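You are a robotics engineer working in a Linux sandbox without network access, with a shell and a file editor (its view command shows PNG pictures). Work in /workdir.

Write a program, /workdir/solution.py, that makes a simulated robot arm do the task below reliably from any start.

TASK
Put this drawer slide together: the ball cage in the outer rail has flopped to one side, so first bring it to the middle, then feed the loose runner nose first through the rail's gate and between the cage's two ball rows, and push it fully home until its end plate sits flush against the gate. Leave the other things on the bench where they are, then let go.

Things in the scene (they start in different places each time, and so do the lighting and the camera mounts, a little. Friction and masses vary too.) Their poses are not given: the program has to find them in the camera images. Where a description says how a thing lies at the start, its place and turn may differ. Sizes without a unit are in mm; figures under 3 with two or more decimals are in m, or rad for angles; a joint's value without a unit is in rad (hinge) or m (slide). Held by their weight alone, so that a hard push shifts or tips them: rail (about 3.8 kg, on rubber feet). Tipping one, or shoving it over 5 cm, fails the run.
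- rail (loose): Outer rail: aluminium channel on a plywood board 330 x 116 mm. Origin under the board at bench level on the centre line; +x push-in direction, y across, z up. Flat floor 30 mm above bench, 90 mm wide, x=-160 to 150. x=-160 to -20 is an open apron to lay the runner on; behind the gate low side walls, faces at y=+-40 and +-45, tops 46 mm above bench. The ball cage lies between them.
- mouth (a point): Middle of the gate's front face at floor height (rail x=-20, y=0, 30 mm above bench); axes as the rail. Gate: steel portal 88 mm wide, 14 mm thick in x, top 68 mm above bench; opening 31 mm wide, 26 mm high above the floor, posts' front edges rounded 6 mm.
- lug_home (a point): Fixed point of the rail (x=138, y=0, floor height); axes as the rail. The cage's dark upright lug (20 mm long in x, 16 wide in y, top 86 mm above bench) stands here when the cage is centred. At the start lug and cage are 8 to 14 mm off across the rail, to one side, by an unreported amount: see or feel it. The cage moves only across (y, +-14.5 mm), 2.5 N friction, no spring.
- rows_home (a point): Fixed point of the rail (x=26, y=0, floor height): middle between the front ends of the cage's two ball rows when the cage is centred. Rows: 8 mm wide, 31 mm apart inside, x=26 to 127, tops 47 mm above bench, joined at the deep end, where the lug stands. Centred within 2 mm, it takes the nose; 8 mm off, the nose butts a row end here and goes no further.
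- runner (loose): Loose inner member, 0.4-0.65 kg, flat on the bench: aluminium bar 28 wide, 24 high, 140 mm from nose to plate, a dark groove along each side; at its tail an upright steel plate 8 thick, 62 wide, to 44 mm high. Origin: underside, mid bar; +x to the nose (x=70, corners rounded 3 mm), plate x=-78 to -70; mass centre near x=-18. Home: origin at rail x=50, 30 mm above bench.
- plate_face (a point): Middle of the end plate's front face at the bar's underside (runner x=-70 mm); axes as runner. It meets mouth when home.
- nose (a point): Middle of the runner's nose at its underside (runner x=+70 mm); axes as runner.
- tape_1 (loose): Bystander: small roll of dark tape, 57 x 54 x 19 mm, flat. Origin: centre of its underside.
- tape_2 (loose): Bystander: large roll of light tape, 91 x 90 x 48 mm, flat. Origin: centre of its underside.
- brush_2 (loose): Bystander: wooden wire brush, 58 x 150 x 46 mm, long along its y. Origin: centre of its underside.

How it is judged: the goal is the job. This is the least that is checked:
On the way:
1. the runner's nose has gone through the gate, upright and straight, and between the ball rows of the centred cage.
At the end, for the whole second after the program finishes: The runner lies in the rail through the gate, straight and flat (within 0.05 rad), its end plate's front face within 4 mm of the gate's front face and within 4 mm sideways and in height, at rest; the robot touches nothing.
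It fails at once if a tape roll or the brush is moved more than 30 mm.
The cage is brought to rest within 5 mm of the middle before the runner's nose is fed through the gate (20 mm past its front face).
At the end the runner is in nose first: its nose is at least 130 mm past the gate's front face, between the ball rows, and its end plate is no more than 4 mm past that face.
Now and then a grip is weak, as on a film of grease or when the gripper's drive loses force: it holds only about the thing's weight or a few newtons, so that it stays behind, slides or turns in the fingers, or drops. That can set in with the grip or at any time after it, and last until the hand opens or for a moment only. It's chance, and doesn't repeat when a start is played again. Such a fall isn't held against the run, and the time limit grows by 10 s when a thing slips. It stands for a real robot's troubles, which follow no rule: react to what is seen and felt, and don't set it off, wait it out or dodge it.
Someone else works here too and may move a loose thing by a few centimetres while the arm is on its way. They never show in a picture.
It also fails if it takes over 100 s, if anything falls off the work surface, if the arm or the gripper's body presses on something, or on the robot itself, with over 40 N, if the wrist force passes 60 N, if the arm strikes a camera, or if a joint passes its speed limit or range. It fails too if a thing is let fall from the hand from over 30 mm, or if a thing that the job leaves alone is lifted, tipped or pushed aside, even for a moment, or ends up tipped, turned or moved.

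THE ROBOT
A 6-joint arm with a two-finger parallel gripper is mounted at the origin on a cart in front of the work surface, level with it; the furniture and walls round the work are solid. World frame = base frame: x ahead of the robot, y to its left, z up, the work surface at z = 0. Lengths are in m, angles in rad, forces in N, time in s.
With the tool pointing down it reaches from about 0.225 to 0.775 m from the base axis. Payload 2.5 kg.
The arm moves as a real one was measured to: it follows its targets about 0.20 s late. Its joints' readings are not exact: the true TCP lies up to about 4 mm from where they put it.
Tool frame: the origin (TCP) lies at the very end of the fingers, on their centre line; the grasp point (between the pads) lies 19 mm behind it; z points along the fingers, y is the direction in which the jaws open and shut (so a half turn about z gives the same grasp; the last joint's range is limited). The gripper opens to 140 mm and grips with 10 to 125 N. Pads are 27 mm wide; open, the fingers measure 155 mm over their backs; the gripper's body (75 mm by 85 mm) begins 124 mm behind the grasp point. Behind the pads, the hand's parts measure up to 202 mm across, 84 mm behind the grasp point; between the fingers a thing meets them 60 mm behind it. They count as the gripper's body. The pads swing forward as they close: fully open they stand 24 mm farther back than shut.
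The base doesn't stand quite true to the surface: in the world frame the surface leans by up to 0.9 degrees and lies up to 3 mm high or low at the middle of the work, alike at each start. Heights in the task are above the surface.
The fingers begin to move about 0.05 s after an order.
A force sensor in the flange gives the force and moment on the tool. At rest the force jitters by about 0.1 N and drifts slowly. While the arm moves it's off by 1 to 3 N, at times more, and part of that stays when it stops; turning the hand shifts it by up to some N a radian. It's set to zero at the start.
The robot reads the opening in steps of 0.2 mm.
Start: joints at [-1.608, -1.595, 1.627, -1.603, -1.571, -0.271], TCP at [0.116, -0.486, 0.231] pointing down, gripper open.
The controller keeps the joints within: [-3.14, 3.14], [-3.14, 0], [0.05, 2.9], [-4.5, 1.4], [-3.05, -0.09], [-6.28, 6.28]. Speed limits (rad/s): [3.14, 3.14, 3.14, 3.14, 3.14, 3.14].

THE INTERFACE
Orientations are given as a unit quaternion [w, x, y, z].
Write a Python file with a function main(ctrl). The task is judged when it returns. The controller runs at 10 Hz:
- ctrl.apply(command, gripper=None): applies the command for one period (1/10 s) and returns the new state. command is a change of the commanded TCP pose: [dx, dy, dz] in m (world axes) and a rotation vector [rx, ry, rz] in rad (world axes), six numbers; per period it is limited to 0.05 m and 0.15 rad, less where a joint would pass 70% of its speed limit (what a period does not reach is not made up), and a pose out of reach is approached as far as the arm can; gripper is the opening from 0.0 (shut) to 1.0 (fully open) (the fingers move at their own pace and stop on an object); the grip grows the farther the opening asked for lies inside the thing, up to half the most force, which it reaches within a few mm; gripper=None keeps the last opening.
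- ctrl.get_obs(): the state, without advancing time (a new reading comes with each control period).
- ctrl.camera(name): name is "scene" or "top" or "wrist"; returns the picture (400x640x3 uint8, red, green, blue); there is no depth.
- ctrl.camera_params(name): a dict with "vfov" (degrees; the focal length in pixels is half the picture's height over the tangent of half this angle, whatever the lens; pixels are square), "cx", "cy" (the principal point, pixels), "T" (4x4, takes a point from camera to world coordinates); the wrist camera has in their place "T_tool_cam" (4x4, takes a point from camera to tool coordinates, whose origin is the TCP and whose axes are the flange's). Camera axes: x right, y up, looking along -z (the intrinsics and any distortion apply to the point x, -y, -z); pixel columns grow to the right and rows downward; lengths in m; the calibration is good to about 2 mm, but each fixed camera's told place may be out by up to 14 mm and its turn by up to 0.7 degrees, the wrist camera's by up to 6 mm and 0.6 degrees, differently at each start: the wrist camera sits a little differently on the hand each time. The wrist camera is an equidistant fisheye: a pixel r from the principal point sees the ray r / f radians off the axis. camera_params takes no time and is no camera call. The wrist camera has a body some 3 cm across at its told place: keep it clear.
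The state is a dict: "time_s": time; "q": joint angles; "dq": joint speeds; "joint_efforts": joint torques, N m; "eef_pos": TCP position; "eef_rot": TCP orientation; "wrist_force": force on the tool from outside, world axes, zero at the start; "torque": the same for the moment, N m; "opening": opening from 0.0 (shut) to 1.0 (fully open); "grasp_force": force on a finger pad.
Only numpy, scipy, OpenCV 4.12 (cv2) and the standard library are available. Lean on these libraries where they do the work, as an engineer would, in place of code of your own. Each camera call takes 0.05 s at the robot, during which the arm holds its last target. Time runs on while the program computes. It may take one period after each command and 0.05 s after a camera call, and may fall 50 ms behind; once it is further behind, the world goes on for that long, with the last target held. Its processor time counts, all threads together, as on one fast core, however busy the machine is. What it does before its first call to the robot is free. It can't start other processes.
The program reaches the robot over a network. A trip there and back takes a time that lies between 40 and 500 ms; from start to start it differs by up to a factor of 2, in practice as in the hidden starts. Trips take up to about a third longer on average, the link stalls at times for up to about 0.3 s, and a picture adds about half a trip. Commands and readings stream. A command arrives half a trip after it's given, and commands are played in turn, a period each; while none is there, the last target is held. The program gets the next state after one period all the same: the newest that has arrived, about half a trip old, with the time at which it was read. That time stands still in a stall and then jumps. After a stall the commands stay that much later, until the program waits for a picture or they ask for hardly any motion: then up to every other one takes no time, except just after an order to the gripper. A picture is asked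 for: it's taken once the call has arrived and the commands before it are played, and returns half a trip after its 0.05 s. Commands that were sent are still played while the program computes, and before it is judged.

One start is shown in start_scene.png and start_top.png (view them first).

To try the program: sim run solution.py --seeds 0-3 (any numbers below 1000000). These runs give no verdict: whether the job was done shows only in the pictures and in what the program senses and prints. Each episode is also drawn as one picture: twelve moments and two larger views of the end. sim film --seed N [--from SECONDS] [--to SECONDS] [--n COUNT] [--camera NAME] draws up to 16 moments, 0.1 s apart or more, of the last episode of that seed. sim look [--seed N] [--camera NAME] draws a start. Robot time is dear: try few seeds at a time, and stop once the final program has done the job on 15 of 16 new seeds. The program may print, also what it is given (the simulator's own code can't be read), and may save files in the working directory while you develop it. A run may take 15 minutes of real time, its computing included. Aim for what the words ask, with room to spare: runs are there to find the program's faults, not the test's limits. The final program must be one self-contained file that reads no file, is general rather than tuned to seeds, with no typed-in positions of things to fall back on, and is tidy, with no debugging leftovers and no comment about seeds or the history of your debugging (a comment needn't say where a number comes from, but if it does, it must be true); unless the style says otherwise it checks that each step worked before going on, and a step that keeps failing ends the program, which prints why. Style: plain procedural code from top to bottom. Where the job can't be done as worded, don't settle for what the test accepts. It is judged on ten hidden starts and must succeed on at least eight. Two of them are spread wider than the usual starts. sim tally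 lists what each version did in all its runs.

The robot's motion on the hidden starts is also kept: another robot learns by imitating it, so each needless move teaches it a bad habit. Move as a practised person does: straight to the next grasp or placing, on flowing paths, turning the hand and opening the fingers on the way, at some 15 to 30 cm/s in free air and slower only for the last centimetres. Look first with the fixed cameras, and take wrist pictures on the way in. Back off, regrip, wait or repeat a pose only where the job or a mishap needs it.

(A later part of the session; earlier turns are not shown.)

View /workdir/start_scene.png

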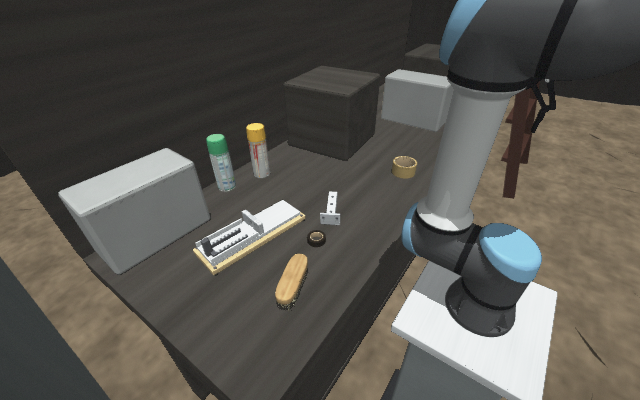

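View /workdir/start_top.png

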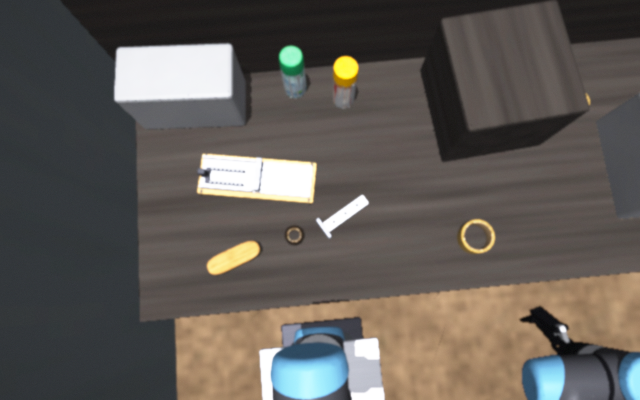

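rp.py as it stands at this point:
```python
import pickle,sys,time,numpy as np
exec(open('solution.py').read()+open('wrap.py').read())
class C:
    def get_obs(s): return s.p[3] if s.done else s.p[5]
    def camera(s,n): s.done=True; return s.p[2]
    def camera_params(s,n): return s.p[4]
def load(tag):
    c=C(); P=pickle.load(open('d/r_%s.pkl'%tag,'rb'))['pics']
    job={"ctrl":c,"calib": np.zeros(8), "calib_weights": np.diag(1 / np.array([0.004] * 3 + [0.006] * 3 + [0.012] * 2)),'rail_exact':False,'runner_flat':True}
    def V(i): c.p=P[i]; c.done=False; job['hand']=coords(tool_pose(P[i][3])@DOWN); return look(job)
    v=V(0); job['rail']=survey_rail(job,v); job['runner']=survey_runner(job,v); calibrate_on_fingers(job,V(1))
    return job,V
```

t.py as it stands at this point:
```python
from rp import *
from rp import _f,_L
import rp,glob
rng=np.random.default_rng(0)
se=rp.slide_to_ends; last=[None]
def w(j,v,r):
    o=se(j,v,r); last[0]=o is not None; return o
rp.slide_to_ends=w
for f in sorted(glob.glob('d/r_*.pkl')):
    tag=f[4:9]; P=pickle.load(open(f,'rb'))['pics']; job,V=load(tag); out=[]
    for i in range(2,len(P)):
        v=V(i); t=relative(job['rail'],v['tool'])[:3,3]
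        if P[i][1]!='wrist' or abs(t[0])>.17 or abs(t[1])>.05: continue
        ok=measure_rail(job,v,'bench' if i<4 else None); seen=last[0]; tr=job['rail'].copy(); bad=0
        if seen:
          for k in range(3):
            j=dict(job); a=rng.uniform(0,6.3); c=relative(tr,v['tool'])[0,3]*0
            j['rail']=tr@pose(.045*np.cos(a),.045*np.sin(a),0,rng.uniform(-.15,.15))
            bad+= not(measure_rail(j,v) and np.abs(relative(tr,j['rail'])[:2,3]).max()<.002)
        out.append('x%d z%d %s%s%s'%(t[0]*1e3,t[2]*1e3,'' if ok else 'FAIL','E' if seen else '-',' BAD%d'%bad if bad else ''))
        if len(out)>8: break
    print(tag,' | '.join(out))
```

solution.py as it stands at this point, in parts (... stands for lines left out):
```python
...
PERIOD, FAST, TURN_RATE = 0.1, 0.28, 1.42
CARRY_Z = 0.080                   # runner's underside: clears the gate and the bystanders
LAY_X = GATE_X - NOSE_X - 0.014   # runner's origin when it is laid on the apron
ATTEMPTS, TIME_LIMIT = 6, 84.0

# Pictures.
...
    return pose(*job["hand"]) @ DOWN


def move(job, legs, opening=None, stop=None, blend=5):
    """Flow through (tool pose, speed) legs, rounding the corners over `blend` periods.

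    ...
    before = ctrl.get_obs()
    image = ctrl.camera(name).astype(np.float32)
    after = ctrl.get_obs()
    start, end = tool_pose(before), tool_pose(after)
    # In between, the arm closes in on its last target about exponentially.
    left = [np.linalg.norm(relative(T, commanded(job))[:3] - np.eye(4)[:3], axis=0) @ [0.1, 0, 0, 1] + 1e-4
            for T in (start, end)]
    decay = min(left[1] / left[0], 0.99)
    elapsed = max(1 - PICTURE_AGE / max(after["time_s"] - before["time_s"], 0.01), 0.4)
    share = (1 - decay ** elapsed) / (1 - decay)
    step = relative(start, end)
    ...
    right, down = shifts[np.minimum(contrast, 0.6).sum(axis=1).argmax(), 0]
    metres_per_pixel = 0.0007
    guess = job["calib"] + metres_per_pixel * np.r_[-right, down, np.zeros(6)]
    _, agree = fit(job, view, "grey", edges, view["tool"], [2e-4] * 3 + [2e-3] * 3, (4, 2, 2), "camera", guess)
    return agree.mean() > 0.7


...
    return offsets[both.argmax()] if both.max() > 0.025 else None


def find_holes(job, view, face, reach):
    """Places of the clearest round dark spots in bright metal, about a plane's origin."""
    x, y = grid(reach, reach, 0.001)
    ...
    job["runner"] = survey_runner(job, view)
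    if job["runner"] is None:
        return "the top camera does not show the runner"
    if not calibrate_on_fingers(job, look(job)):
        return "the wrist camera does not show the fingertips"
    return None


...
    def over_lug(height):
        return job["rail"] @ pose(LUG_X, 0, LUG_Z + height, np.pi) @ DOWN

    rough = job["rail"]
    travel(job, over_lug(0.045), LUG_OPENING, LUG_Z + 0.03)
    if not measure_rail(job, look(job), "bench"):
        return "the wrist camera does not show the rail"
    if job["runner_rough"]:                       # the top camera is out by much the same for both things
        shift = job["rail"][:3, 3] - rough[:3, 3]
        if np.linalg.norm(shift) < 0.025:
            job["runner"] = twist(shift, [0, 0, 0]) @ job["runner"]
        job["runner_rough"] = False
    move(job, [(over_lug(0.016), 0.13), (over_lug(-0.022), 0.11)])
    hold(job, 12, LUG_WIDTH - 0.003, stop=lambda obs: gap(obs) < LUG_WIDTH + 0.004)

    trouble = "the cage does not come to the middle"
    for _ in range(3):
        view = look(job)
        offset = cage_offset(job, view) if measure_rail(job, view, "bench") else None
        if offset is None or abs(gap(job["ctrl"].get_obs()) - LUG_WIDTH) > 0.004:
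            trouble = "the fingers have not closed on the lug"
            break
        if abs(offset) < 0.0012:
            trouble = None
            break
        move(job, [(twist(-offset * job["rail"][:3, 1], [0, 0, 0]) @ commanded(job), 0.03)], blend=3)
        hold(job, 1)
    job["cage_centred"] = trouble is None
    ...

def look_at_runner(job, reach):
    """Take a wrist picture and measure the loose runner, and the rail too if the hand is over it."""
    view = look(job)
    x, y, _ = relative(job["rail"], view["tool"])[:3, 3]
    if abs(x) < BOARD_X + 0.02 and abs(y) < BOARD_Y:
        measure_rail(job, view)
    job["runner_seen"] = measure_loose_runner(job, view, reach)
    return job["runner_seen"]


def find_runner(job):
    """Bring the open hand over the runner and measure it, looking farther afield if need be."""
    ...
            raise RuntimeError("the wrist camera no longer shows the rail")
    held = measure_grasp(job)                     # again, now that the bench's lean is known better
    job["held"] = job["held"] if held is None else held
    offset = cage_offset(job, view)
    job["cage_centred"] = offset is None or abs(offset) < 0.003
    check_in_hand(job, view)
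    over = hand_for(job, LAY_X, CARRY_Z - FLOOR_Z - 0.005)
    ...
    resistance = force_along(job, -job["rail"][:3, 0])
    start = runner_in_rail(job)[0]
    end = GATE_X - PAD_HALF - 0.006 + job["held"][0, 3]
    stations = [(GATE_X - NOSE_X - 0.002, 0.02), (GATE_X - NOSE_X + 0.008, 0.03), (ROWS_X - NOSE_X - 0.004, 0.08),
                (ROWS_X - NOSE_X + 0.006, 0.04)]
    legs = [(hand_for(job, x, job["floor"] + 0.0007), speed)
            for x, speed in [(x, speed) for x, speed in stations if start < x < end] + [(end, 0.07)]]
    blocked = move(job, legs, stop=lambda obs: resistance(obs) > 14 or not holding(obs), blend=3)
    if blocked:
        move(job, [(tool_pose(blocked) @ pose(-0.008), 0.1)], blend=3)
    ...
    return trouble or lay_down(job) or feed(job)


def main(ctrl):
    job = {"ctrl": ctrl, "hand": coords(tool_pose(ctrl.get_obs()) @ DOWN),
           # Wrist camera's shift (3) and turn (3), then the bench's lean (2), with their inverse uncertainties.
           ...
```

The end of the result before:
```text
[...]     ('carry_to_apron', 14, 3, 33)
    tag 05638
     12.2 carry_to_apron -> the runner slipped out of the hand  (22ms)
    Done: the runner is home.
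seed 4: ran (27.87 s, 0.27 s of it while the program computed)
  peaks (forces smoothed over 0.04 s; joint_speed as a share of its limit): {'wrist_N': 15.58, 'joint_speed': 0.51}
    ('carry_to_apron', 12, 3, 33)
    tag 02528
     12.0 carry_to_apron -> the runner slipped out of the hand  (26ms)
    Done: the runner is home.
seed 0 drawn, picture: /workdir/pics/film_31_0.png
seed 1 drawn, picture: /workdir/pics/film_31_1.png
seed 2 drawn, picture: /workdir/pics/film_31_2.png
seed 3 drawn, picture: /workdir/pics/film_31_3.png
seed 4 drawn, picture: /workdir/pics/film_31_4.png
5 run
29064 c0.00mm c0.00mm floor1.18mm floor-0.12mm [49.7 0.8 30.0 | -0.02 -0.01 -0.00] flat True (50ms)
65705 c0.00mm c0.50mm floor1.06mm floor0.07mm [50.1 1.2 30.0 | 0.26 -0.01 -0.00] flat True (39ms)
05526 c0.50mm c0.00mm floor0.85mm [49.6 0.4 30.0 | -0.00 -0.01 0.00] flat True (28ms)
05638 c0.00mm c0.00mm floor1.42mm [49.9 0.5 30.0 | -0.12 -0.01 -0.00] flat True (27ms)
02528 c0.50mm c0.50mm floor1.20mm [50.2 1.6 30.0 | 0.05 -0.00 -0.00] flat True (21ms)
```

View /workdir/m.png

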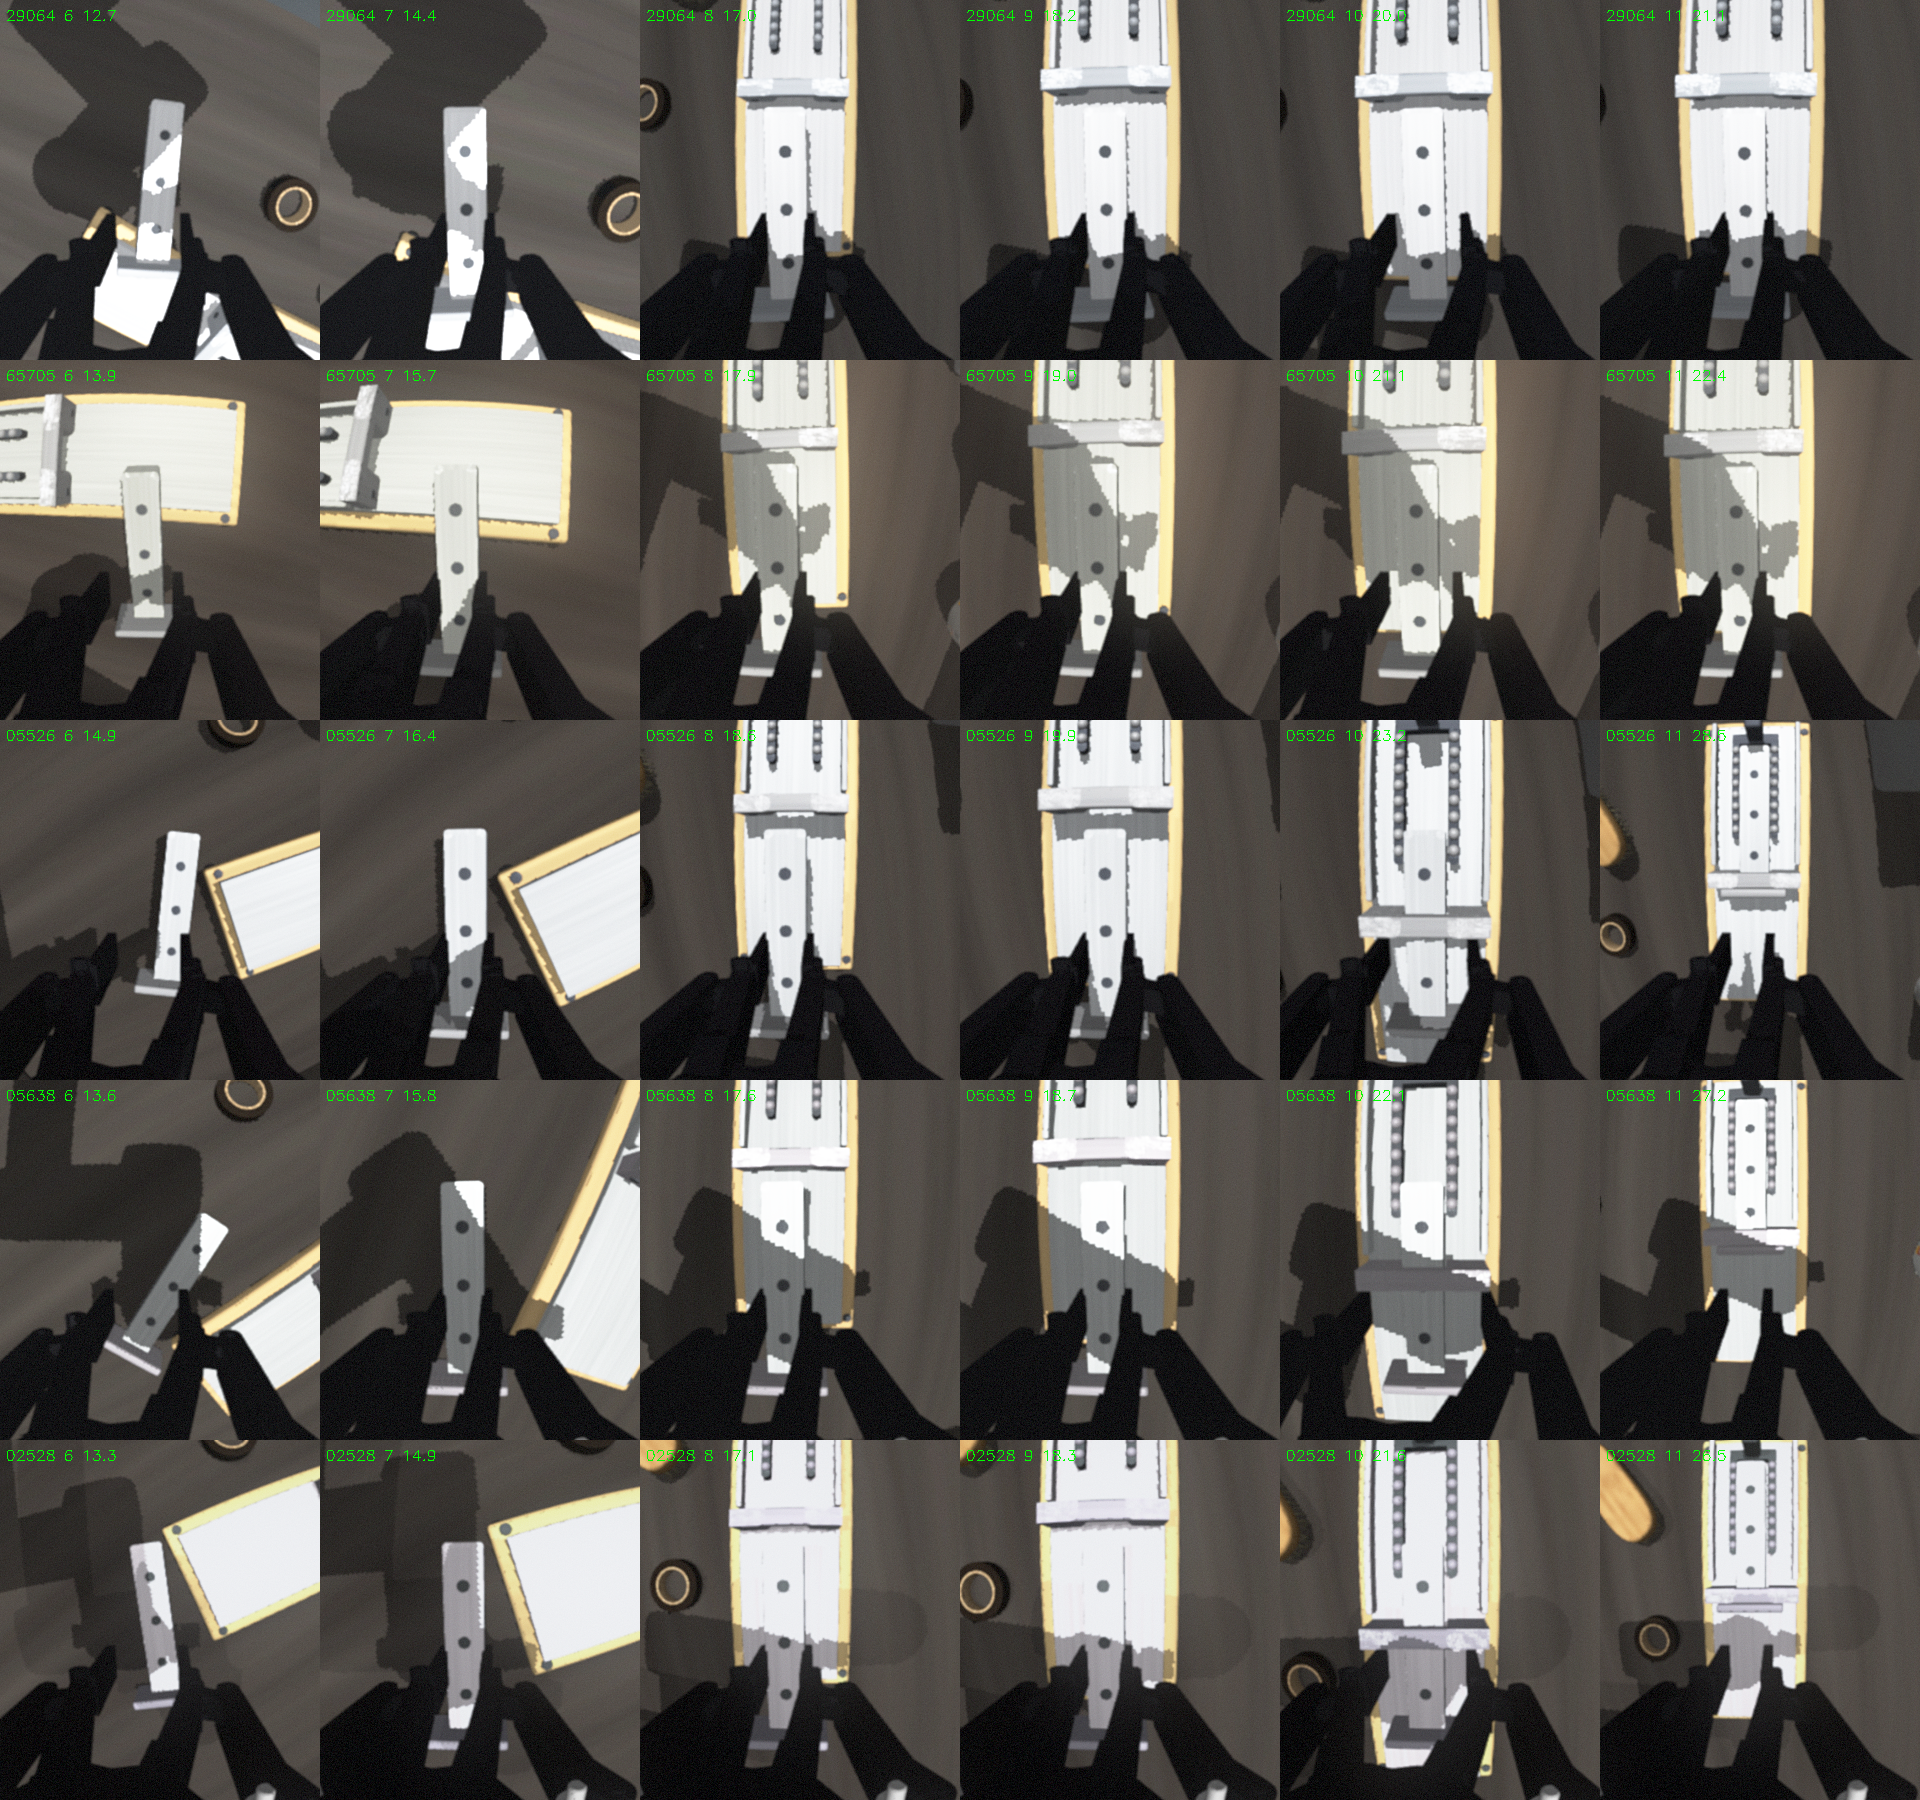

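```bash
cd /workdir; python3 - <<'E'
s=open('solution.py').read()
def R(a,b):
    global s
    assert s.count(a)==1,(s.count(a),a); s=s.replace(a,b)
R('''    start, end = tool_pose(before), tool_pose(after)
    # In between, the arm closes in on its last target about exponentially.
    left = [np.linalg.norm(relative(T, commanded(job))[:3] - np.eye(4)[:3], axis=0) @ [0.1, 0, 0, 1] + 1e-4
            for T in (start, end)]
    decay = min(left[1] / left[0], 0.99)
''','''    start, end = tool_pose(before), tool_pose(after)
    if np.abs(after["dq"]).max() < 0.02 and distance_to_go(job, end) > 0.003:
        job["hand"] = coords(end @ DOWN)          # at rest off target: the controller cut a command short
    # Between the two states the arm closes in on its last target about exponentially.
    decay = min((distance_to_go(job, end) + 1e-4) / (distance_to_go(job, start) + 1e-4), 0.99)
''')
R('''def move(job, legs''','''def distance_to_go(job, tool):
    """How far a tool pose is from the commanded one; a turn counts as at a radius of 0.1 m."""
    left = coords(relative(tool, commanded(job)))
    return np.linalg.norm(left[:3]) + 0.1 * np.linalg.norm(left[3:])


def move(job, legs''')
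R('''    if not calibrate_on_fingers(job, look(job)):
        return "the wrist camera does not show the fingertips"
    return None''','''    job["calibrated"] = calibrate_on_fingers(job, look(job))
    return None''')
R('''    if not measure_rail(job, look(job), "bench"):
        return "the wrist camera does not show the rail"
''','''    view = look(job)
    job["calibrated"] = job["calibrated"] or calibrate_on_fingers(job, view)
    if not job["calibrated"]:
        return "the wrist camera does not show the fingertips"
    if not measure_rail(job, view, "bench"):
        move(job, [(over_lug(0.14) @ pose(0.06), FAST)])
        measure_rail(job, look(job))
        return "the wrist camera does not show the rail where it was expected"
''')
R('''    _, agree = fit(job, view, "grey", edges, view["tool"], [2e-4] * 3 + [2e-3] * 3, (4, 2, 2), "camera", guess)
    return agree.mean() > 0.7''','''    before = job["calib"]
    _, agree = fit(job, view, "grey", edges, view["tool"], [2e-4] * 3 + [2e-3] * 3, (4, 2, 2), "camera", guess)
    return agree.mean() > 0.7''').__class__
R('''    before = job["calib"]
''','')
R('''    if abs(x) < BOARD_X + 0.02 and abs(y) < BOARD_Y:
        measure_rail(job, view)
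    job["runner_seen"] = measure_loose_runner(job, view, reach)
''','''    over_rail = abs(x) < BOARD_X + 0.02 and abs(y) < BOARD_Y and measure_rail(job, view)
    job["runner_seen"] = measure_loose_runner(job, view, reach)
    if over_rail and not between_rows(job):
        check_cage(job, view)
''')
R('''    offset = cage_offset(job, view)
    job["cage_centred"] = offset is None or abs(offset) < 0.003
''','''    check_cage(job, view)
''')
R('''def find_holes(''','''def check_cage(job, view):
    """Note it if a picture shows that the cage has left the middle again."""
    offset = cage_offset(job, view)
    if offset is not None and abs(offset) > 0.003:
        job["cage_centred"] = False


def find_holes(''')
R('''    stations = [(GATE_X - NOSE_X - 0.002, 0.02), (GATE_X - NOSE_X + 0.008, 0.03), (ROWS_X - NOSE_X - 0.004, 0.08),
                (ROWS_X - NOSE_X + 0.006, 0.04)]
    legs = [(hand_for(job, x, job["floor"] + 0.0007), speed)
            for x, speed in [(x, speed) for x, speed in stations if start < x < end] + [(end, 0.07)]]
''','''    stations = [(GATE_X - NOSE_X - 0.002, 0.02), (GATE_X - NOSE_X + 0.008, 0.035), (end, 0.07)]
    legs = [(hand_for(job, x, job["floor"] + 0.0007), speed) for x, speed in stations if start < x <= end]
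''')
a=s.index("def main(ctrl)")
s=s[:a]+'''def assemble(job):
    """Work on from whatever state things are in, until the runner is home or the tries run out."""
    for _ in range(ATTEMPTS):
        trouble = None
        if not job["cage_centred"]:
            trouble = centre_cage(job)
        if not trouble and not between_rows(job):
            trouble = insert_runner(job)
        trouble = trouble or push_home(job)
        if not trouble or job["ctrl"].get_obs()["time_s"] > LAST_TRY_TIME:
            break
        print("Trouble:", trouble)
    return trouble


def main(ctrl):
    job = {
        "ctrl": ctrl,
        "hand": coords(tool_pose(ctrl.get_obs()) @ DOWN),   # commanded x, y, z, yaw, pitch, roll
        # Wrist camera's shift (3) and turn (3), the bench's lean (2), and their inverse uncertainty.
        "calib": np.zeros(8),
        "calib_weights": np.diag(1 / np.array([0.004] * 3 + [0.006] * 3 + [0.012] * 2)),
        "calibrated": False,
        "rail": None, "runner": None,             # world poses
        "rail_exact": False,                      # the wrist camera has measured the rail
        "cage_centred": False,
        "runner_seen": False,                     # the wrist camera has measured the runner where it now lies
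        "runner_flat": True,                      # it lies flat, or sits in the hand as it did when lying flat
        "held": None, "grasp_view": None,         # the runner's pose in the tool frame, and the picture of it
        "floor": 0.0,                             # how much higher the apron was felt than it was seen
    }
    try:
        trouble = survey(job) or assemble(job)
    except RuntimeError as error:
        trouble = str(error)
    print(f"Stopped: {trouble}." if trouble else "Done: the runner is home.")
'''
R("ATTEMPTS, TIME_LIMIT = 6, 84.0","ATTEMPTS, LAST_TRY_TIME = 7, 82.0")
R('''    rough = job["rail"]
''','''    rough, first_look = job["rail"], not job["rail_exact"]
''')
R('''    if job["runner_rough"]:                       # the top camera is out by much the same for both things
        shift = job["rail"][:3, 3] - rough[:3, 3]
        if np.linalg.norm(shift) < 0.025:
            job["runner"] = twist(shift, [0, 0, 0]) @ job["runner"]
        job["runner_rough"] = False
''','''    shift = job["rail"][:3, 3] - rough[:3, 3]
    if first_look and np.linalg.norm(shift) < 0.025:      # the top camera is out by much the same for both
        job["runner"] = pose(*shift) @ job["runner"]
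''')
R('twist(-offset * job["rail"][:3, 1], [0, 0, 0])','pose(*-offset * job["rail"][:3, 1])')
open('solution.py','w').write(s)
E
cat -n solution.py | sed -n '1,900p' | awk 'length>0' | sed -n '395,900p'
```

```bash
cd /workdir; cat > t.py <<'E'
from rp import *
from rp import _f,_L
import rp,glob
ft=rp.fit; bm=rp.best_match; ag=[]; sc=[]
def w(*a):
    r=ft(*a); ag.append(round(r[1].mean(),2)); return r
def b(*a):
    r=bm(*a); sc.append(round(r[0],2)); return r
rp.fit=w; rp.best_match=b
for f in sorted(glob.glob('d/r_*.pkl')):
    tag=f[4:9]; S=pickle.load(open(f,'rb')); job,V=load(tag); c=job['calib'].copy()
    job['calib']=np.zeros(8); job['calib_weights']=np.diag(1 / np.array([0.004] * 3 + [0.006] * 3 + [0.012] * 2)); calibrate_on_fingers(job,V(2))
    print(tag,sc[-2:],ag[-2:],np.round((job['calib']-c)[:3]*1e3,1),np.abs([l[2]['dq'] for l in S['log']]).max(0).round(2))
E
python3 t.py
```

```text
   395	        found, clear = find_edges(view, channel, pixels, normals, reach)
   396	        if channel == "yellow":                   # an edge of the black hand is no edge of the board
   397	            for side in (-3, 3):
   398	                clear &= sample(view["grey"], (found + side * normals)[None])[0] > HAND_GREY
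   399	        noise = 0.2 * reach
   400	        result = optimize.least_squares(residuals, unit, method="lm", xtol=1e-3, ftol=1e-3, max_nfev=120)
   401	        unit = result.x
   402	    agree = clear & (np.abs(misses(unit)) < 0.8)
   403	    now, moved = unpack(unit)
   404	    if learn and agree.sum() > 0.7 * clear.sum():
   405	        covariance = spread @ np.linalg.inv(result.jac.T @ result.jac) @ spread.T
   406	        job["calib"] = now
   407	        job["calib_weights"] = np.linalg.cholesky(np.linalg.inv(covariance[6:, 6:])).T
   408	    return moved, agree
   409	
   410	
   411	# ---------------------------------------------------------------- wrist measurements
   412	
   413	def calibrate_on_fingers(job, view):
   414	    """Correct the wrist camera's mounting from where the open fingers show; True if they did."""
   415	    edges = finger_edges(view["opening"])
   416	    shade = np.log(np.clip(cv2.GaussianBlur(view["grey"], (0, 0), 1), 12, 90))
   417	    pixels, normals = edge_pixels(view, job["calib"], view["tool"], edges)
   418	    shifts = np.dstack(grid(16, 16, 1)).reshape(-1, 1, 2)
   419	    contrast = sample(shade, pixels + shifts + 2 * normals) - sample(shade, pixels + shifts - 2 * normals)
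   420	    right, down = shifts[np.minimum(contrast, 0.6).sum(axis=1).argmax(), 0]
   421	    metres_per_pixel = 0.0007
   422	    guess = job["calib"] + metres_per_pixel * np.r_[-right, down, np.zeros(6)]
   423	    _, agree = fit(job, view, "grey", edges, view["tool"], [2e-4] * 3 + [2e-3] * 3, (4, 2, 2), "camera", guess)
   424	    return agree.mean() > 0.7
   425	
   426	
   427	def fit_rail_sides(job, view, guess):
   428	    """The rail's pose, but for its place lengthwise, from its long edges; None unless both sides show."""
   429	    rail, agree = fit(job, view, "yellow", RAIL_SIDES, level(job, guess), [1e-4, 0.01, 0.01, 0.005, 0.005, 0.1], (8, 3))
   430	    left = RAIL_SIDES[:, 1] > 0
   431	    return rail if min(agree[left].sum(), agree[~left].sum()) >= 15 else None
   432	
   433	
   434	def slide_to_ends(job, view, rail):
   435	    """Slide the rail lengthwise onto a board end and its screws; None if neither end shows."""
   436	    overview = relative(rail, view["tool"])[2, 3] > GATE_Z + 0.005 and not between_rows(job)
   437	    reach = 0.08 if overview else 0.008           # from low down the hand hides too much to search far
   438	    shifts = np.arange(-reach, reach, 0.001)
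   439	    _, normals = edge_pixels(view, job["calib"], rail, RAIL_ENDS)
   440	    pixels = project(view, job["calib"], transform(rail, RAIL_ENDS[:, :3] + shifts[:, None, None] * [1, 0, 0]))
   441	    contrast = sample(view["yellow"], pixels + 1.5 * normals) - sample(view["yellow"], pixels - 1.5 * normals)
   442	    score = np.nansum(np.clip(contrast / 25, -1, 1), axis=1) - 30 * np.abs(shifts)
   443	    return rail @ pose(shifts[score.argmax()]) if score.max() > 6 else None
   444	
   445	
   446	def measure_rail(job, view, learn=None):
   447	    """Update the rail's pose from a wrist picture, searching wider if it has moved; True if seen."""
   448	    rail = fit_rail_sides(job, view, job["rail"]) if job["rail_exact"] else None
   449	    if rail is None:
   450	        start = level(job, job["rail"])
   451	        x, y = grid(0.27, 0.19, 0.003)
   452	        plan = wood_plan(view, plane_pixels(job, view, start @ pose(z=BOARD_Z), x, y))
   453	        _, found = best_match(plan, x, y, board_pattern, (0.19, 0.11), np.radians(np.arange(-21, 22, 3)))
   454	        rail = fit_rail_sides(job, view, start @ found @ pose(relative(found, np.eye(4))[0, 3]))
   455	    if rail is None:
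   456	        return False
   457	    placed = slide_to_ends(job, view, rail)
   458	    if placed is None and not job["rail_exact"]:
   459	        return False
   460	    job["rail"], _ = fit(job, view, "yellow", np.vstack([RAIL_SIDES, RAIL_ENDS]),
   461	                         level(job, rail if placed is None else placed),
   462	                         [0.002, 0.01, 0.01, 5e-4, 5e-4, 0.1], (3, 2), learn)
   463	    job["rail_exact"] = True
   464	    return True
   465	
   466	
   467	def cage_offset(job, view):
   468	    """How far across the rail the cage lies, from the beaded look of its rows; None if unseen."""
   469	    x, y = grid(0.045, 0.040, 0.0005)
   470	    plan = sample(view["grey"], plane_pixels(job, view, job["rail"] @ pose(ROWS_X + 0.045, 0, BALL_Z), x, y))
   471	    plan = plan[:, np.isfinite(plan).all(axis=0)]
   472	    if plan.shape[1] < 36:
   473	        return None
   474	    shade = np.log(np.maximum(plan, HAND_GREY))
   475	    beads = ndimage.gaussian_filter1d(shade, 2, axis=1) - ndimage.gaussian_filter1d(shade, 8, axis=1)
   476	    strength = ndimage.gaussian_filter1d(np.median(np.abs(beads), axis=1), 3)
   477	    offsets = np.arange(-0.016, 0.016, 0.0005)
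   478	    both = np.sqrt(np.interp(offsets - ROW_Y, y[:, 0], strength) * np.interp(offsets + ROW_Y, y[:, 0], strength))
   479	    return offsets[both.argmax()] if both.max() > 0.025 else None
   480	
   481	
   482	def check_cage(job, view):
   483	    """Note it if a picture shows that the cage has left the middle again."""
   484	    offset = cage_offset(job, view)
   485	    if offset is not None and abs(offset) > 0.003:
   486	        job["cage_centred"] = False
   487	
   488	
   489	def find_holes(job, view, face, reach):
   490	    """Places of the clearest round dark spots in bright metal, about a plane's origin."""
   491	    x, y = grid(reach, reach, 0.001)
   492	    plan = cv2.GaussianBlur(np.nan_to_num(sample(view["white"], plane_pixels(job, view, face, x, y))), (0, 0), 0.8)
   493	    rim = cv2.erode(plan, cv2.circle(np.zeros((15, 15), np.uint8), (7, 7), 7, 1))
   494	    core = cv2.dilate(plan, cv2.getStructuringElement(cv2.MORPH_ELLIPSE, (5, 5)))
   495	    contrast = np.where(rim > 60, rim / (core + 5) - 1, 0)
   496	    _, labels, _, centres = cv2.connectedComponentsWithStats((contrast > 0.08).astype(np.uint8))
   497	    spots = centres[1:] * 0.001 + [x[0, 0], y[0, 0]]
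   498	    peaks = np.array([contrast[labels == k].max() for k in range(1, len(centres))])
   499	    along, across, _ = transform(relative(job["rail"], face), np.c_[spots, np.zeros(len(spots))]).T
   500	    on_rows = (along > ROWS_X - 0.014) & (along < LUG_X + 0.02) & (np.abs(np.abs(across) - 0.024) < 0.016)
   501	    return spots[~on_rows][np.argsort(-peaks[~on_rows])[:8]]
   502	
   503	
   504	def hole_evidence(job, view, centre):
   505	    """Positive if a hole shows at a pose's origin, negative if none does, 0 if the place is hidden."""
   506	    along, across, height = relative(job["rail"], centre)[:3, 3]
   507	    angle = np.linspace(0, 2 * np.pi, 16, endpoint=False)
   508	    radii = np.array([[0.002], [0.007]])
   509	    inner, outer = sample(view["white"], plane_pixels(job, view, centre, radii * np.cos(angle), radii * np.sin(angle)))
   510	    hidden = ~(np.minimum(inner, outer) > HAND_GREY)
   511	    if hidden.sum() > 9:
   512	        return 0.0
   513	    evidence = min(np.median(np.log(outer[~hidden] / inner[~hidden])), 0.5) - 0.06
   514	    under_gate = GATE_X - 0.012 < along < GATE_BACK_X + 0.012 and abs(across) < 0.01 and height < GATE_Z
   515	    return max(evidence, 0.0) if under_gate else evidence
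   516	
   517	
   518	def spot_runner(job, view, guess, reach):
   519	    """Find the runner's row of three holes, two of them clear, near a guessed pose; a rough pose or None."""
   520	    spots = find_holes(job, view, guess @ pose(z=BAR_Z), reach + HOLE_PITCH + 0.01)
   521	    eye = (view["tool"] @ view["params"]["T_tool_cam"])[:3, 3]
   522	    best = (-np.inf, None)
   523	    for (a, b), (i, j) in itertools.product(itertools.permutations(spots, 2), [(-1, 0), (0, 1), (-1, 1)]):
   524	        step = (b - a) / (j - i)
   525	        stretch = np.linalg.norm(step) / HOLE_PITCH
   526	        if step[0] <= 0 or not 0.8 < stretch < 1.25:
   527	            continue
   528	        middle = a - i * step
   529	        found = guess @ pose(*middle, yaw=np.arctan2(step[1], step[0]))
   530	        found[:3, 3] += (eye - transform(found, [0, 0, BAR_Z])) * (1 - 1 / stretch)
   531	        evidence = [hole_evidence(job, view, found @ pose(k * HOLE_PITCH, 0, BAR_Z)) for k in (-1, 0, 1)]
   532	        score = sum(evidence) - np.linalg.norm(middle) - abs(stretch - 1)
   533	        if min(evidence) >= 0 and score > best[0]:
   534	            best = (score, found)
   535	    return best[1]
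   536	
   537	
   538	def measure_runner(job, view, guess, reach, pitch_freedom=1e-3):
   539	    """The runner's pose from a wrist picture, or None. Its roll stays as guessed."""
   540	    freedom = np.array([0.01, 0.01, 0.02, 1e-4, pitch_freedom, 0.1])
   541	    rough = spot_runner(job, view, guess, reach)
   542	    if rough is not None:
   543	        runner, agree = fit(job, view, "white", HOLE_EDGES, rough, freedom, (3, 2))
   544	        if agree.sum() >= 18:
   545	            return runner
   546	    freedom[2] = 0.002                            # without clear holes the picture says little about height
   547	    runner, agree = fit(job, view, "white", np.vstack([HOLE_EDGES, BAR_EDGES]), guess, freedom, (4, 3, 2))
   548	    return runner if agree.sum() >= 25 else None
   549	
   550	
   551	def measure_loose_runner(job, view, reach):
   552	    """Update the runner's pose where it lies, flat or propped on an edge; True if seen."""
   553	    guess = level(job, job["runner"])
   554	    runner = measure_runner(job, view, guess, reach)
   555	    if runner is None:
   556	        guess = match_runner(job, view, guess, (reach, reach), np.radians(np.arange(-48, 49, 4)))
   557	        if guess is not None:
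   558	            guess, _ = fit(job, view, "white", BAR_EDGES, guess, [0.02, 0.01, 1e-3, 1e-4, 1e-4, 0.1], (18, 5))
   559	            runner = measure_runner(job, view, guess, 0.01)
   560	    if runner is None:
   561	        return False
   562	    in_rail = relative(job["rail"], runner)
   563	    under = rail_height(transform(in_rail, np.c_[np.linspace(-0.076, 0.068, 19), np.zeros((19, 2))]))
   564	    on_bench = under.max() == 0 and in_rail[2, 3] < 0.015
   565	    on_floor = under[6:].min() >= FLOOR_Z and abs(in_rail[2, 3] - FLOOR_Z) < 0.007
   566	    job["runner_flat"] = bool(on_bench or on_floor)
   567	    if job["runner_flat"]:
   568	        support, doubt = (0.0, 0.003 + 0.012 * np.linalg.norm(in_rail[:2, 3])) if on_bench else (FLOOR_Z, 0.0)
   569	        job["runner"] = raised(runner, np.clip(in_rail[2, 3], support - doubt, support + doubt) - in_rail[2, 3])
   570	    else:
   571	        propped = measure_runner(job, view, runner, 0.02, pitch_freedom=0.3)
   572	        job["runner"] = runner if propped is None else propped
   573	    return True
   574	
   575	
   576	def runner_in_rail(job):
   577	    return coords(relative(job["rail"], job["runner"]))
   578	
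   579	
   580	def on_track(job):
   581	    """The runner lies on the rail's floor, pointing at the gate or through it."""
   582	    x, y, z, yaw, _, _ = runner_in_rail(job)
   583	    return job["runner_flat"] and x > -0.14 and abs(y) < 0.02 and abs(z - FLOOR_Z) < 0.005 and abs(yaw) < 0.2
   584	
   585	
   586	def between_rows(job):
   587	    return on_track(job) and runner_in_rail(job)[0] + NOSE_X > ROWS_X + 0.008
   588	
   589	
   590	# ---------------------------------------------------------------- steps
   591	# Each step returns None if it worked, and otherwise what went wrong.
   592	
   593	def travel(job, target, opening, clear_z):
   594	    """Arch over to a pose and come down onto it, first rising to clear_z above the bench if the hand is lower."""
   595	    here = commanded(job)
   596	    rise = clear_z - relative(job["rail"], here)[2, 3]
   597	    arch = [(raised(target, 0.032), FAST)] if np.linalg.norm((target - here)[:2, 3]) > 0.04 else []
   598	    move(job, [(raised(here, max(rise, 0)), 0.2)] + arch + [(target, 0.13)], opening)
   599	
   600	
   601	def survey(job):
   602	    """Rough poses of rail and runner from the top camera."""
   603	    view = look(job, "top")
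   604	    job["rail"] = survey_rail(job, view)
   605	    if job["rail"] is None:
   606	        return "the top camera does not show the rail"
   607	    job["runner"] = survey_runner(job, view)
   608	    if job["runner"] is None:
   609	        return "the top camera does not show the runner"
   610	    job["calibrated"] = calibrate_on_fingers(job, look(job))
   611	    return None
   612	
   613	
   614	def centre_cage(job):
   615	    """Close the fingers on the lug over the rail's centre line, and see that the cage followed."""
   616	    def over_lug(height):
   617	        return job["rail"] @ pose(LUG_X, 0, LUG_Z + height, np.pi) @ DOWN
   618	
   619	    rough, first_look = job["rail"], not job["rail_exact"]
   620	    travel(job, over_lug(0.045), LUG_OPENING, LUG_Z + 0.03)
   621	    view = look(job)
   622	    job["calibrated"] = job["calibrated"] or calibrate_on_fingers(job, view)
   623	    if not job["calibrated"]:
   624	        return "the wrist camera does not show the fingertips"
   625	    if not measure_rail(job, view, "bench"):
   626	        move(job, [(over_lug(0.14) @ pose(0.06), FAST)])
   627	        measure_rail(job, look(job))
   628	        return "the wrist camera does not show the rail where it was expected"
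   629	    shift = job["rail"][:3, 3] - rough[:3, 3]
   630	    if first_look and np.linalg.norm(shift) < 0.025:      # the top camera is out by much the same for both
   631	        job["runner"] = pose(*shift) @ job["runner"]
   632	    move(job, [(over_lug(0.016), 0.13), (over_lug(-0.022), 0.11)])
   633	    hold(job, 12, LUG_WIDTH - 0.003, stop=lambda obs: gap(obs) < LUG_WIDTH + 0.004)
   634	
   635	    trouble = "the cage does not come to the middle"
   636	    for _ in range(3):
   637	        view = look(job)
   638	        offset = cage_offset(job, view) if measure_rail(job, view, "bench") else None
   639	        if offset is None or abs(gap(job["ctrl"].get_obs()) - LUG_WIDTH) > 0.004:
   640	            trouble = "the fingers have not closed on the lug"
   641	            break
   642	        if abs(offset) < 0.0012:
   643	            trouble = None
   644	            break
   645	        move(job, [(pose(*-offset * job["rail"][:3, 1]) @ commanded(job), 0.03)], blend=3)
   646	        hold(job, 1)
   647	    job["cage_centred"] = trouble is None
   648	    hold(job, 1, BAR_OPENING)
   649	    return trouble
   650	
   651	
   652	def look_at_runner(job, reach):
   653	    """Take a wrist picture and measure the loose runner, and the rail too if the hand is over it."""
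   654	    view = look(job)
   655	    x, y, _ = relative(job["rail"], view["tool"])[:3, 3]
   656	    over_rail = abs(x) < BOARD_X + 0.02 and abs(y) < BOARD_Y and measure_rail(job, view)
   657	    job["runner_seen"] = measure_loose_runner(job, view, reach)
   658	    if over_rail and not between_rows(job):
   659	        check_cage(job, view)
   660	    return job["runner_seen"]
   661	
   662	
   663	def find_runner(job):
   664	    """Bring the open hand over the runner and measure it, looking farther afield if need be."""
   665	    def above(height):
   666	        return raised(level(job, job["runner"]) @ pose(GRASP_X) @ DOWN, height)
   667	
   668	    at_lug = relative(job["rail"], commanded(job))[0, 3] > GATE_X
   669	    travel(job, above(0.070), BAR_OPENING, LUG_Z + 0.022 if at_lug else CARRY_Z + TIP_Z)
   670	    if look_at_runner(job, 0.09):
   671	        return None
   672	    move(job, [(above(0.17) @ pose(-0.04), FAST)], PLATE_OPENING)
   673	    if not look_at_runner(job, 0.16):
   674	        move(job, [(pose(0.25, -0.35, 0.25, job["hand"][3]) @ DOWN, FAST)])
   675	        hold(job, 2)
   676	        runner = survey_runner(job, look(job, "top"))
   677	        if runner is None:
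   678	            return "no camera shows the runner"
   679	        job["runner"] = runner
   680	    move(job, [(above(0.072), FAST)], BAR_OPENING)
   681	    return None if look_at_runner(job, 0.09) else "the wrist camera does not show the runner"
   682	
   683	
   684	def grasp_pose(job):
   685	    """The grasp nearest the runner's mass centre at which the fingers clear the rail, or None."""
   686	    pads = np.array([[x, side * y, 0] for x in (-0.016, 0, 0.016) for y in (0.016, 0.025, 0.034) for side in (-1, 1)])
   687	    for x in GRASP_X + np.array([0, -0.01, 0.01, -0.02, 0.02, -0.03, 0.035, 0.05]):
   688	        grasp = job["runner"] @ pose(x, 0, TIP_Z)
   689	        tips = transform(relative(job["rail"], grasp), pads)
   690	        lift = max(0.0, (rail_height(tips) + 0.003 - tips[:, 2])[rail_height(tips) > 0].max(initial=0.0))
   691	        if lift < 0.007:
   692	            return raised(grasp, lift) @ DOWN
   693	    return None
   694	
   695	
   696	def holding(obs):
   697	    return BAR_WIDTH - 0.007 < gap(obs) < BAR_WIDTH + 0.004
   698	
   699	
   700	def grasp_runner(job):
   701	    """Grip the bar at its mass centre, and measure how it sits in the hand."""
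   702	    x, y, z, yaw, _, _ = coords(relative(job["runner"], commanded(job) @ DOWN))
   703	    astride = job["runner_seen"] and abs(x) < 0.06 and abs(y) < 0.007 and z < BAR_Z and abs(yaw) < 0.15
   704	    if not astride:
   705	        trouble = find_runner(job)
   706	        if trouble:
   707	            return trouble
   708	    job["runner_seen"] = False
   709	    grasp = grasp_pose(job)
   710	    if grasp is None:
   711	        return "the runner lies where the fingers cannot get at it"
   712	    approach = [] if astride else [(raised(grasp, 0.040), 0.16)]
   713	    move(job, approach + [(grasp, 0.10)], BAR_OPENING)
   714	    hold(job, 1)
   715	    hold(job, 10, 0.0, stop=lambda obs: obs["grasp_force"] > FIRM or gap(obs) < BAR_WIDTH - 0.007)
   716	    job["grasp_view"] = look(job)
   717	    job["held"] = measure_grasp(job)
   718	    obs = job["ctrl"].get_obs()
   719	    if holding(obs) and obs["grasp_force"] > FIRM and job["held"] is not None:
   720	        return None
   721	    release(job, BAR_OPENING)
   722	    return "the grip on the runner is not sound"
   723	
   724	
   725	def measure_grasp(job):
   726	    """The runner's pose in the tool frame as it was gripped: squared up by the pads, pitched as it lay."""
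   727	    view = job["grasp_view"]
   728	    lying = level(job, job["runner"]) if job["runner_flat"] else job["runner"]
   729	    x, _, z, _, pitch, _ = coords(relative(view["tool"] @ DOWN, lying))
   730	    runner = measure_runner(job, view, view["tool"] @ DOWN @ pose(x, 0, z, pitch=pitch), 0.02,
   731	                            1e-4 if job["runner_flat"] else 0.1)
   732	    return None if runner is None else relative(view["tool"], runner)
   733	
   734	
   735	def release(job, opening):
   736	    """Open the hand and see where the runner has come to lie."""
   737	    hold(job, 8, opening, stop=lambda obs: gap(obs) > BAR_WIDTH + 0.002)
   738	    look_at_runner(job, 0.08)
   739	
   740	
   741	def hand_for(job, x, height):
   742	    """Tool pose that puts the held runner on the centre line at rail x, `height` over the floor."""
   743	    return job["rail"] @ pose(x, 0, FLOOR_Z + height) @ np.linalg.inv(job["held"])
   744	
   745	
   746	def runner_lost(job, obs):
   747	    """Note about where the runner left the hand, and open up to fetch it again."""
   748	    runner = coords(relative(job["rail"], tool_pose(obs) @ job["held"]))
   749	    height = min(rail_height(runner[None, :3])[0], FLOOR_Z)
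   750	    job["runner"] = job["rail"] @ pose(runner[0], runner[1], height, runner[3])
   751	    job["runner_flat"] = False
   752	    hold(job, 1, BAR_OPENING)
   753	    return "the runner slipped out of the hand"
   754	
   755	
   756	def check_in_hand(job, view):
   757	    """Measure the runner in the hand again; if it has slipped it no longer counts as lying flat."""
   758	    expected = view["tool"] @ job["held"]
   759	    runner = measure_runner(job, view, expected, 0.05)
   760	    if runner is not None and np.linalg.norm(relative(expected, runner)[:3, 3]) > 0.003:
   761	        job["runner_flat"] = False
   762	        runner = measure_runner(job, view, runner, 0.02, pitch_freedom=0.3)
   763	    if runner is not None:
   764	        job["held"] = relative(view["tool"], runner)
   765	
   766	
   767	def carry_to_apron(job):
   768	    """Carry the runner to just above the apron, nose to the gate."""
   769	    last_held = [job["ctrl"].get_obs()]
   770	    picked_at = commanded(job)
   771	
   772	    def lost(obs):
   773	        if holding(obs) and obs["grasp_force"] > 1:
   774	            last_held[0] = obs
   775	        return not holding(obs)
   776	
   777	    def lost_or_weak_on_lifting(obs):
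   778	        return lost(obs) or (obs["grasp_force"] < FIRM and obs["eef_pos"][2] < picked_at[2, 3] + 0.03)
   779	
   780	    start = runner_in_rail(job)
   781	    near_lug = np.hypot(start[0] - LUG_X, start[1]) < 0.16
   782	    lifted = raised(commanded(job), (LUG_Z + 0.01 if near_lug else CARRY_Z) - start[2])
   783	    over = hand_for(job, LAY_X, CARRY_Z - FLOOR_Z)
   784	    obs = move(job, [(lifted, 0.17), (over, 0.24), (raised(over, -0.005), 0.03)], stop=lost_or_weak_on_lifting)
   785	    if obs and holding(obs):
   786	        support = force_along(job, np.array([0, 0, 1]))
   787	        move(job, [(raised(picked_at, 0.025), 0.15), (raised(picked_at, 0.001), 0.03)],
   788	             stop=lambda obs: lost(obs) or support(obs) > 10)
   789	        release(job, BAR_OPENING)
   790	        return "the grip went weak while lifting"
   791	    if obs:
   792	        return runner_lost(job, last_held[0])
   793	    view = look(job)
   794	    if not holding(job["ctrl"].get_obs()):
   795	        return runner_lost(job, last_held[0])
   796	    if not measure_rail(job, view, "bench"):
   797	        move(job, [(raised(commanded(job), 0.05), 0.15)])
   798	        view = look(job)
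   799	        if not measure_rail(job, view):
   800	            raise RuntimeError("the wrist camera no longer shows the rail")
   801	    held = measure_grasp(job)                     # again, now that the bench's lean is known better
   802	    job["held"] = job["held"] if held is None else held
   803	    check_cage(job, view)
   804	    check_in_hand(job, view)
   805	    over = hand_for(job, LAY_X, CARRY_Z - FLOOR_Z - 0.005)
   806	    legs = [(over, 0.12)] if np.linalg.norm((over - commanded(job))[:2, 3]) > 0.008 else []
   807	    low = hand_for(job, LAY_X, 0.005 if job["runner_flat"] else 0.010)
   808	    if move(job, legs + [(raised(low, 0.008), 0.12), (low, 0.04)], stop=lost):
   809	        return runner_lost(job, last_held[0])
   810	    return None
   811	
   812	
   813	def lay_down(job):
   814	    """Line the runner up with the gate and lower it until the apron is felt."""
   815	    view = look(job)
   816	    if not holding(job["ctrl"].get_obs()):
   817	        return runner_lost(job, job["ctrl"].get_obs())
   818	    measure_rail(job, view, "bench")
   819	    check_in_hand(job, view)
   820	    support = force_along(job, job["rail"][:3, 2])
   821	    touch = move(job, [(hand_for(job, LAY_X + 0.003, 0.0018 if job["runner_flat"] else 0.005), 0.02),
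   822	                       (hand_for(job, LAY_X + 0.009, -0.004), 0.006)],
   823	                 stop=lambda obs: support(obs) > 3.5, blend=3)
   824	    if touch:
   825	        job["floor"] = coords(relative(job["rail"], tool_pose(touch) @ job["held"]))[2] - FLOOR_Z
   826	    job["runner"] = commanded(job) @ job["held"]
   827	    if touch and job["runner_flat"] and job["cage_centred"] and abs(job["floor"]) < 0.003:
   828	        return None
   829	    release(job, BAR_OPENING)
   830	    return "the runner has shifted in the hand" if job["cage_centred"] else "the cage has left the middle"
   831	
   832	
   833	def feed(job):
   834	    """Slide the runner through the gate and between the rows until the fingers near the gate."""
   835	    resistance = force_along(job, -job["rail"][:3, 0])
   836	    start = runner_in_rail(job)[0]
   837	    end = GATE_X - PAD_HALF - 0.006 + job["held"][0, 3]
   838	    stations = [(GATE_X - NOSE_X - 0.002, 0.02), (GATE_X - NOSE_X + 0.008, 0.035), (end, 0.07)]
   839	    legs = [(hand_for(job, x, job["floor"] + 0.0007), speed) for x, speed in stations if start < x <= end]
   840	    blocked = move(job, legs, stop=lambda obs: resistance(obs) > 14 or not holding(obs), blend=3)
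   841	    if blocked:
   842	        move(job, [(tool_pose(blocked) @ pose(-0.008), 0.1)], blend=3)
   843	    hold(job, 2)
   844	    job["runner"] = commanded(job) @ job["held"]
   845	    release(job, PLATE_OPENING)
   846	    if blocked:
   847	        return "the runner met resistance on its way in"
   848	    return None if between_rows(job) else "the nose has not reached the ball rows"
   849	
   850	
   851	def push_home(job):
   852	    """Draw the open fingers back past the end plate, close them behind it and push until it butts."""
   853	    def behind_plate(x, height=0.0):
   854	        return job["rail"] @ pose(x + PLATE_BACK_X - PAD_HALF, 0, FLOOR_Z + TIP_Z + height) @ DOWN
   855	
   856	    start = runner_in_rail(job)[0] - 0.009
   857	    if relative(job["rail"], commanded(job))[2, 3] > FLOOR_Z + BAR_Z:
   858	        move(job, [(behind_plate(start, 0.05), 0.2), (behind_plate(start), 0.1)], PUSH_OPENING)
   859	    else:
   860	        hold(job, 8, PLATE_OPENING, stop=lambda obs: gap(obs) > PLATE_OPENING - 0.02)
   861	        move(job, [(behind_plate(start), 0.18)])
   862	        hold(job, 8, PUSH_OPENING, stop=lambda obs: gap(obs) < PLATE_OPENING - 0.012)
   863	    resistance = force_along(job, -job["rail"][:3, 0])
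   864	    legs = [(behind_plate(x), speed) for x, speed in
   865	            [(start + 0.012, 0.04), (HOME_X - 0.012, 0.11), (HOME_X - 0.001, 0.03), (HOME_X + 0.007, 0.005)] if x > start]
   866	    butted = move(job, legs, stop=lambda obs: resistance(obs) > 8, blend=3)
   867	    reached = coords(relative(job["rail"], tool_pose(butted or job["ctrl"].get_obs())))[0] + PAD_HALF - PLATE_BACK_X
   868	    job["runner"] = job["rail"] @ pose(reached, 0, FLOOR_Z)
   869	    move(job, [(behind_plate(reached - 0.012), 0.05), (behind_plate(reached - 0.016, 0.10), 0.2)])
   870	    seen = look_at_runner(job, 0.05)
   871	    x, y, _, yaw, _, _ = runner_in_rail(job)
   872	    home = abs(x - HOME_X) < (0.003 if butted else 0.0015) and abs(y) < 0.004 and abs(yaw) < 0.04
   873	    return None if home and (seen or butted) else "the runner is not home"
   874	
   875	
   876	def insert_runner(job):
   877	    """From wherever the runner lies, bring its nose between the ball rows."""
   878	    trouble = grasp_runner(job)
   879	    if trouble:
   880	        return trouble
   881	    x = runner_in_rail(job)[0]
   882	    if on_track(job) and x + NOSE_X > GATE_X:
   883	        job["floor"] = coords(relative(job["rail"], commanded(job) @ job["held"]))[2] - FLOOR_Z
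   884	        return feed(job)
   885	    if on_track(job):
   886	        move(job, [(raised(commanded(job), 0.004), 0.04), (hand_for(job, LAY_X, 0.005), 0.06)], blend=3)
   887	    else:
   888	        trouble = carry_to_apron(job)
   889	    return trouble or lay_down(job) or feed(job)
   890	
   891	
   892	def assemble(job):
   893	    """Work on from whatever state things are in, until the runner is home or the tries run out."""
   894	    for _ in range(ATTEMPTS):
   895	        trouble = None
   896	        if not job["cage_centred"]:
   897	            trouble = centre_cage(job)
   898	        if not trouble and not between_rows(job):
   899	            trouble = insert_runner(job)
   900	        trouble = trouble or push_home(job)
```

```text
02168 [1.19, 0.72] [np.float64(0.71), np.float64(0.87)] [ 0.1  0.3 -0.2] [0.75 0.53 0.58 0.43 0.12 1.43]
02528 [1.49, 0.75] [np.float64(0.82), np.float64(1.0)] [ 1.  -0.2  0.6] [0.81 0.51 0.49 0.46 0.02 1.61]
05526 [1.23, 0.72] [np.float64(0.82), np.float64(0.84)] [-0.1 -0.6 -0.3] [0.73 0.54 0.7  0.41 0.03 1.63]
05638 [1.27, 0.72] [np.float64(0.84), np.float64(0.84)] [ 0.3 -0.  -0.4] [0.67 0.47 0.55 0.41 0.03 1.63]
06696 [1.17, 0.74] [np.float64(0.89), np.float64(0.82)] [ 0.5 -0.3 -0.5] [0.74 0.5  0.55 0.43 0.02 1.27]
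07190 [1.32, 0.76] [np.float64(0.84), np.float64(0.87)] [ 0.3 -0.1  1. ] [0.82 0.51 0.48 0.47 0.03 1.61]
15812 [0.95, 0.73] [np.float64(0.97), np.float64(0.79)] [ 0.8 -2.4  1. ] [0.7  0.54 0.7  0.41 0.03 1.3 ]
27310 [1.11, 0.77] [np.float64(0.76), np.float64(1.0)] [-0.5 -0.4  0.9] [0.74 0.5  0.54 0.44 0.05 1.17]
27602 [1.4, 0.8] [np.float64(0.92), np.float64(0.89)] [-0.5 -0.1  1.2] [0.79 0.54 0.64 0.43 0.06 1.2 ]
29064 [1.07, 0.74] [np.float64(0.92), np.float64(0.74)] [ 0.1  0.4 -1. ] [0.72 0.5  0.56 0.47 0.24 1.5 ]
39029 [1.3, 0.73] [np.float64(0.84), np.float64(0.84)] [ 0.2  0.1 -0.5] [0.84 0.52 0.51 0.47 0.03 1.44]
52607 [1.19, 0.74] [np.float64(0.79), np.float64(1.0)] [-0.6 -0.3  0.9] [0.66 0.52 0.68 0.41 0.03 1.31]
55811 [1.35, 0.77] [np.float64(0.92), np.float64(0.82)] [ 0.3 -0.5  2.1] [0.79 0.5  0.5  0.46 0.18 1.69]
65705 [1.35, 0.78] [np.float64(0.97), np.float64(0.82)] [-0.1 -0.7 -0.1] [0.76 0.5  0.65 0.87 0.42 1.36]
75301 [1.47, 0.79] [np.float64(0.82), np.float64(0.82)] [ 0.6 -0.1 -0.6] [0.78 0.52 0.53 0.46 0.1  1.43]
82304 [1.19, 0.79] [np.float64(0.84), np.float64(0.84)] [ 0.1 -0.4 -0.1] [0.7  0.5  0.57 0.43 0.02 1.27]
94193 [1.11, 0.77] [np.float64(0.95), np.float64(0.95)] [-0.1 -0.3  0.1] [0.69 0.49 0.56 0.41 0.03 1.64]
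99781 [1.2, 0.78] [np.float64(0.89), np.float64(0.74)] [ 0.  -0.7 -0.9] [0.72 0.52 0.61 0.41 0.09 1.17]
```

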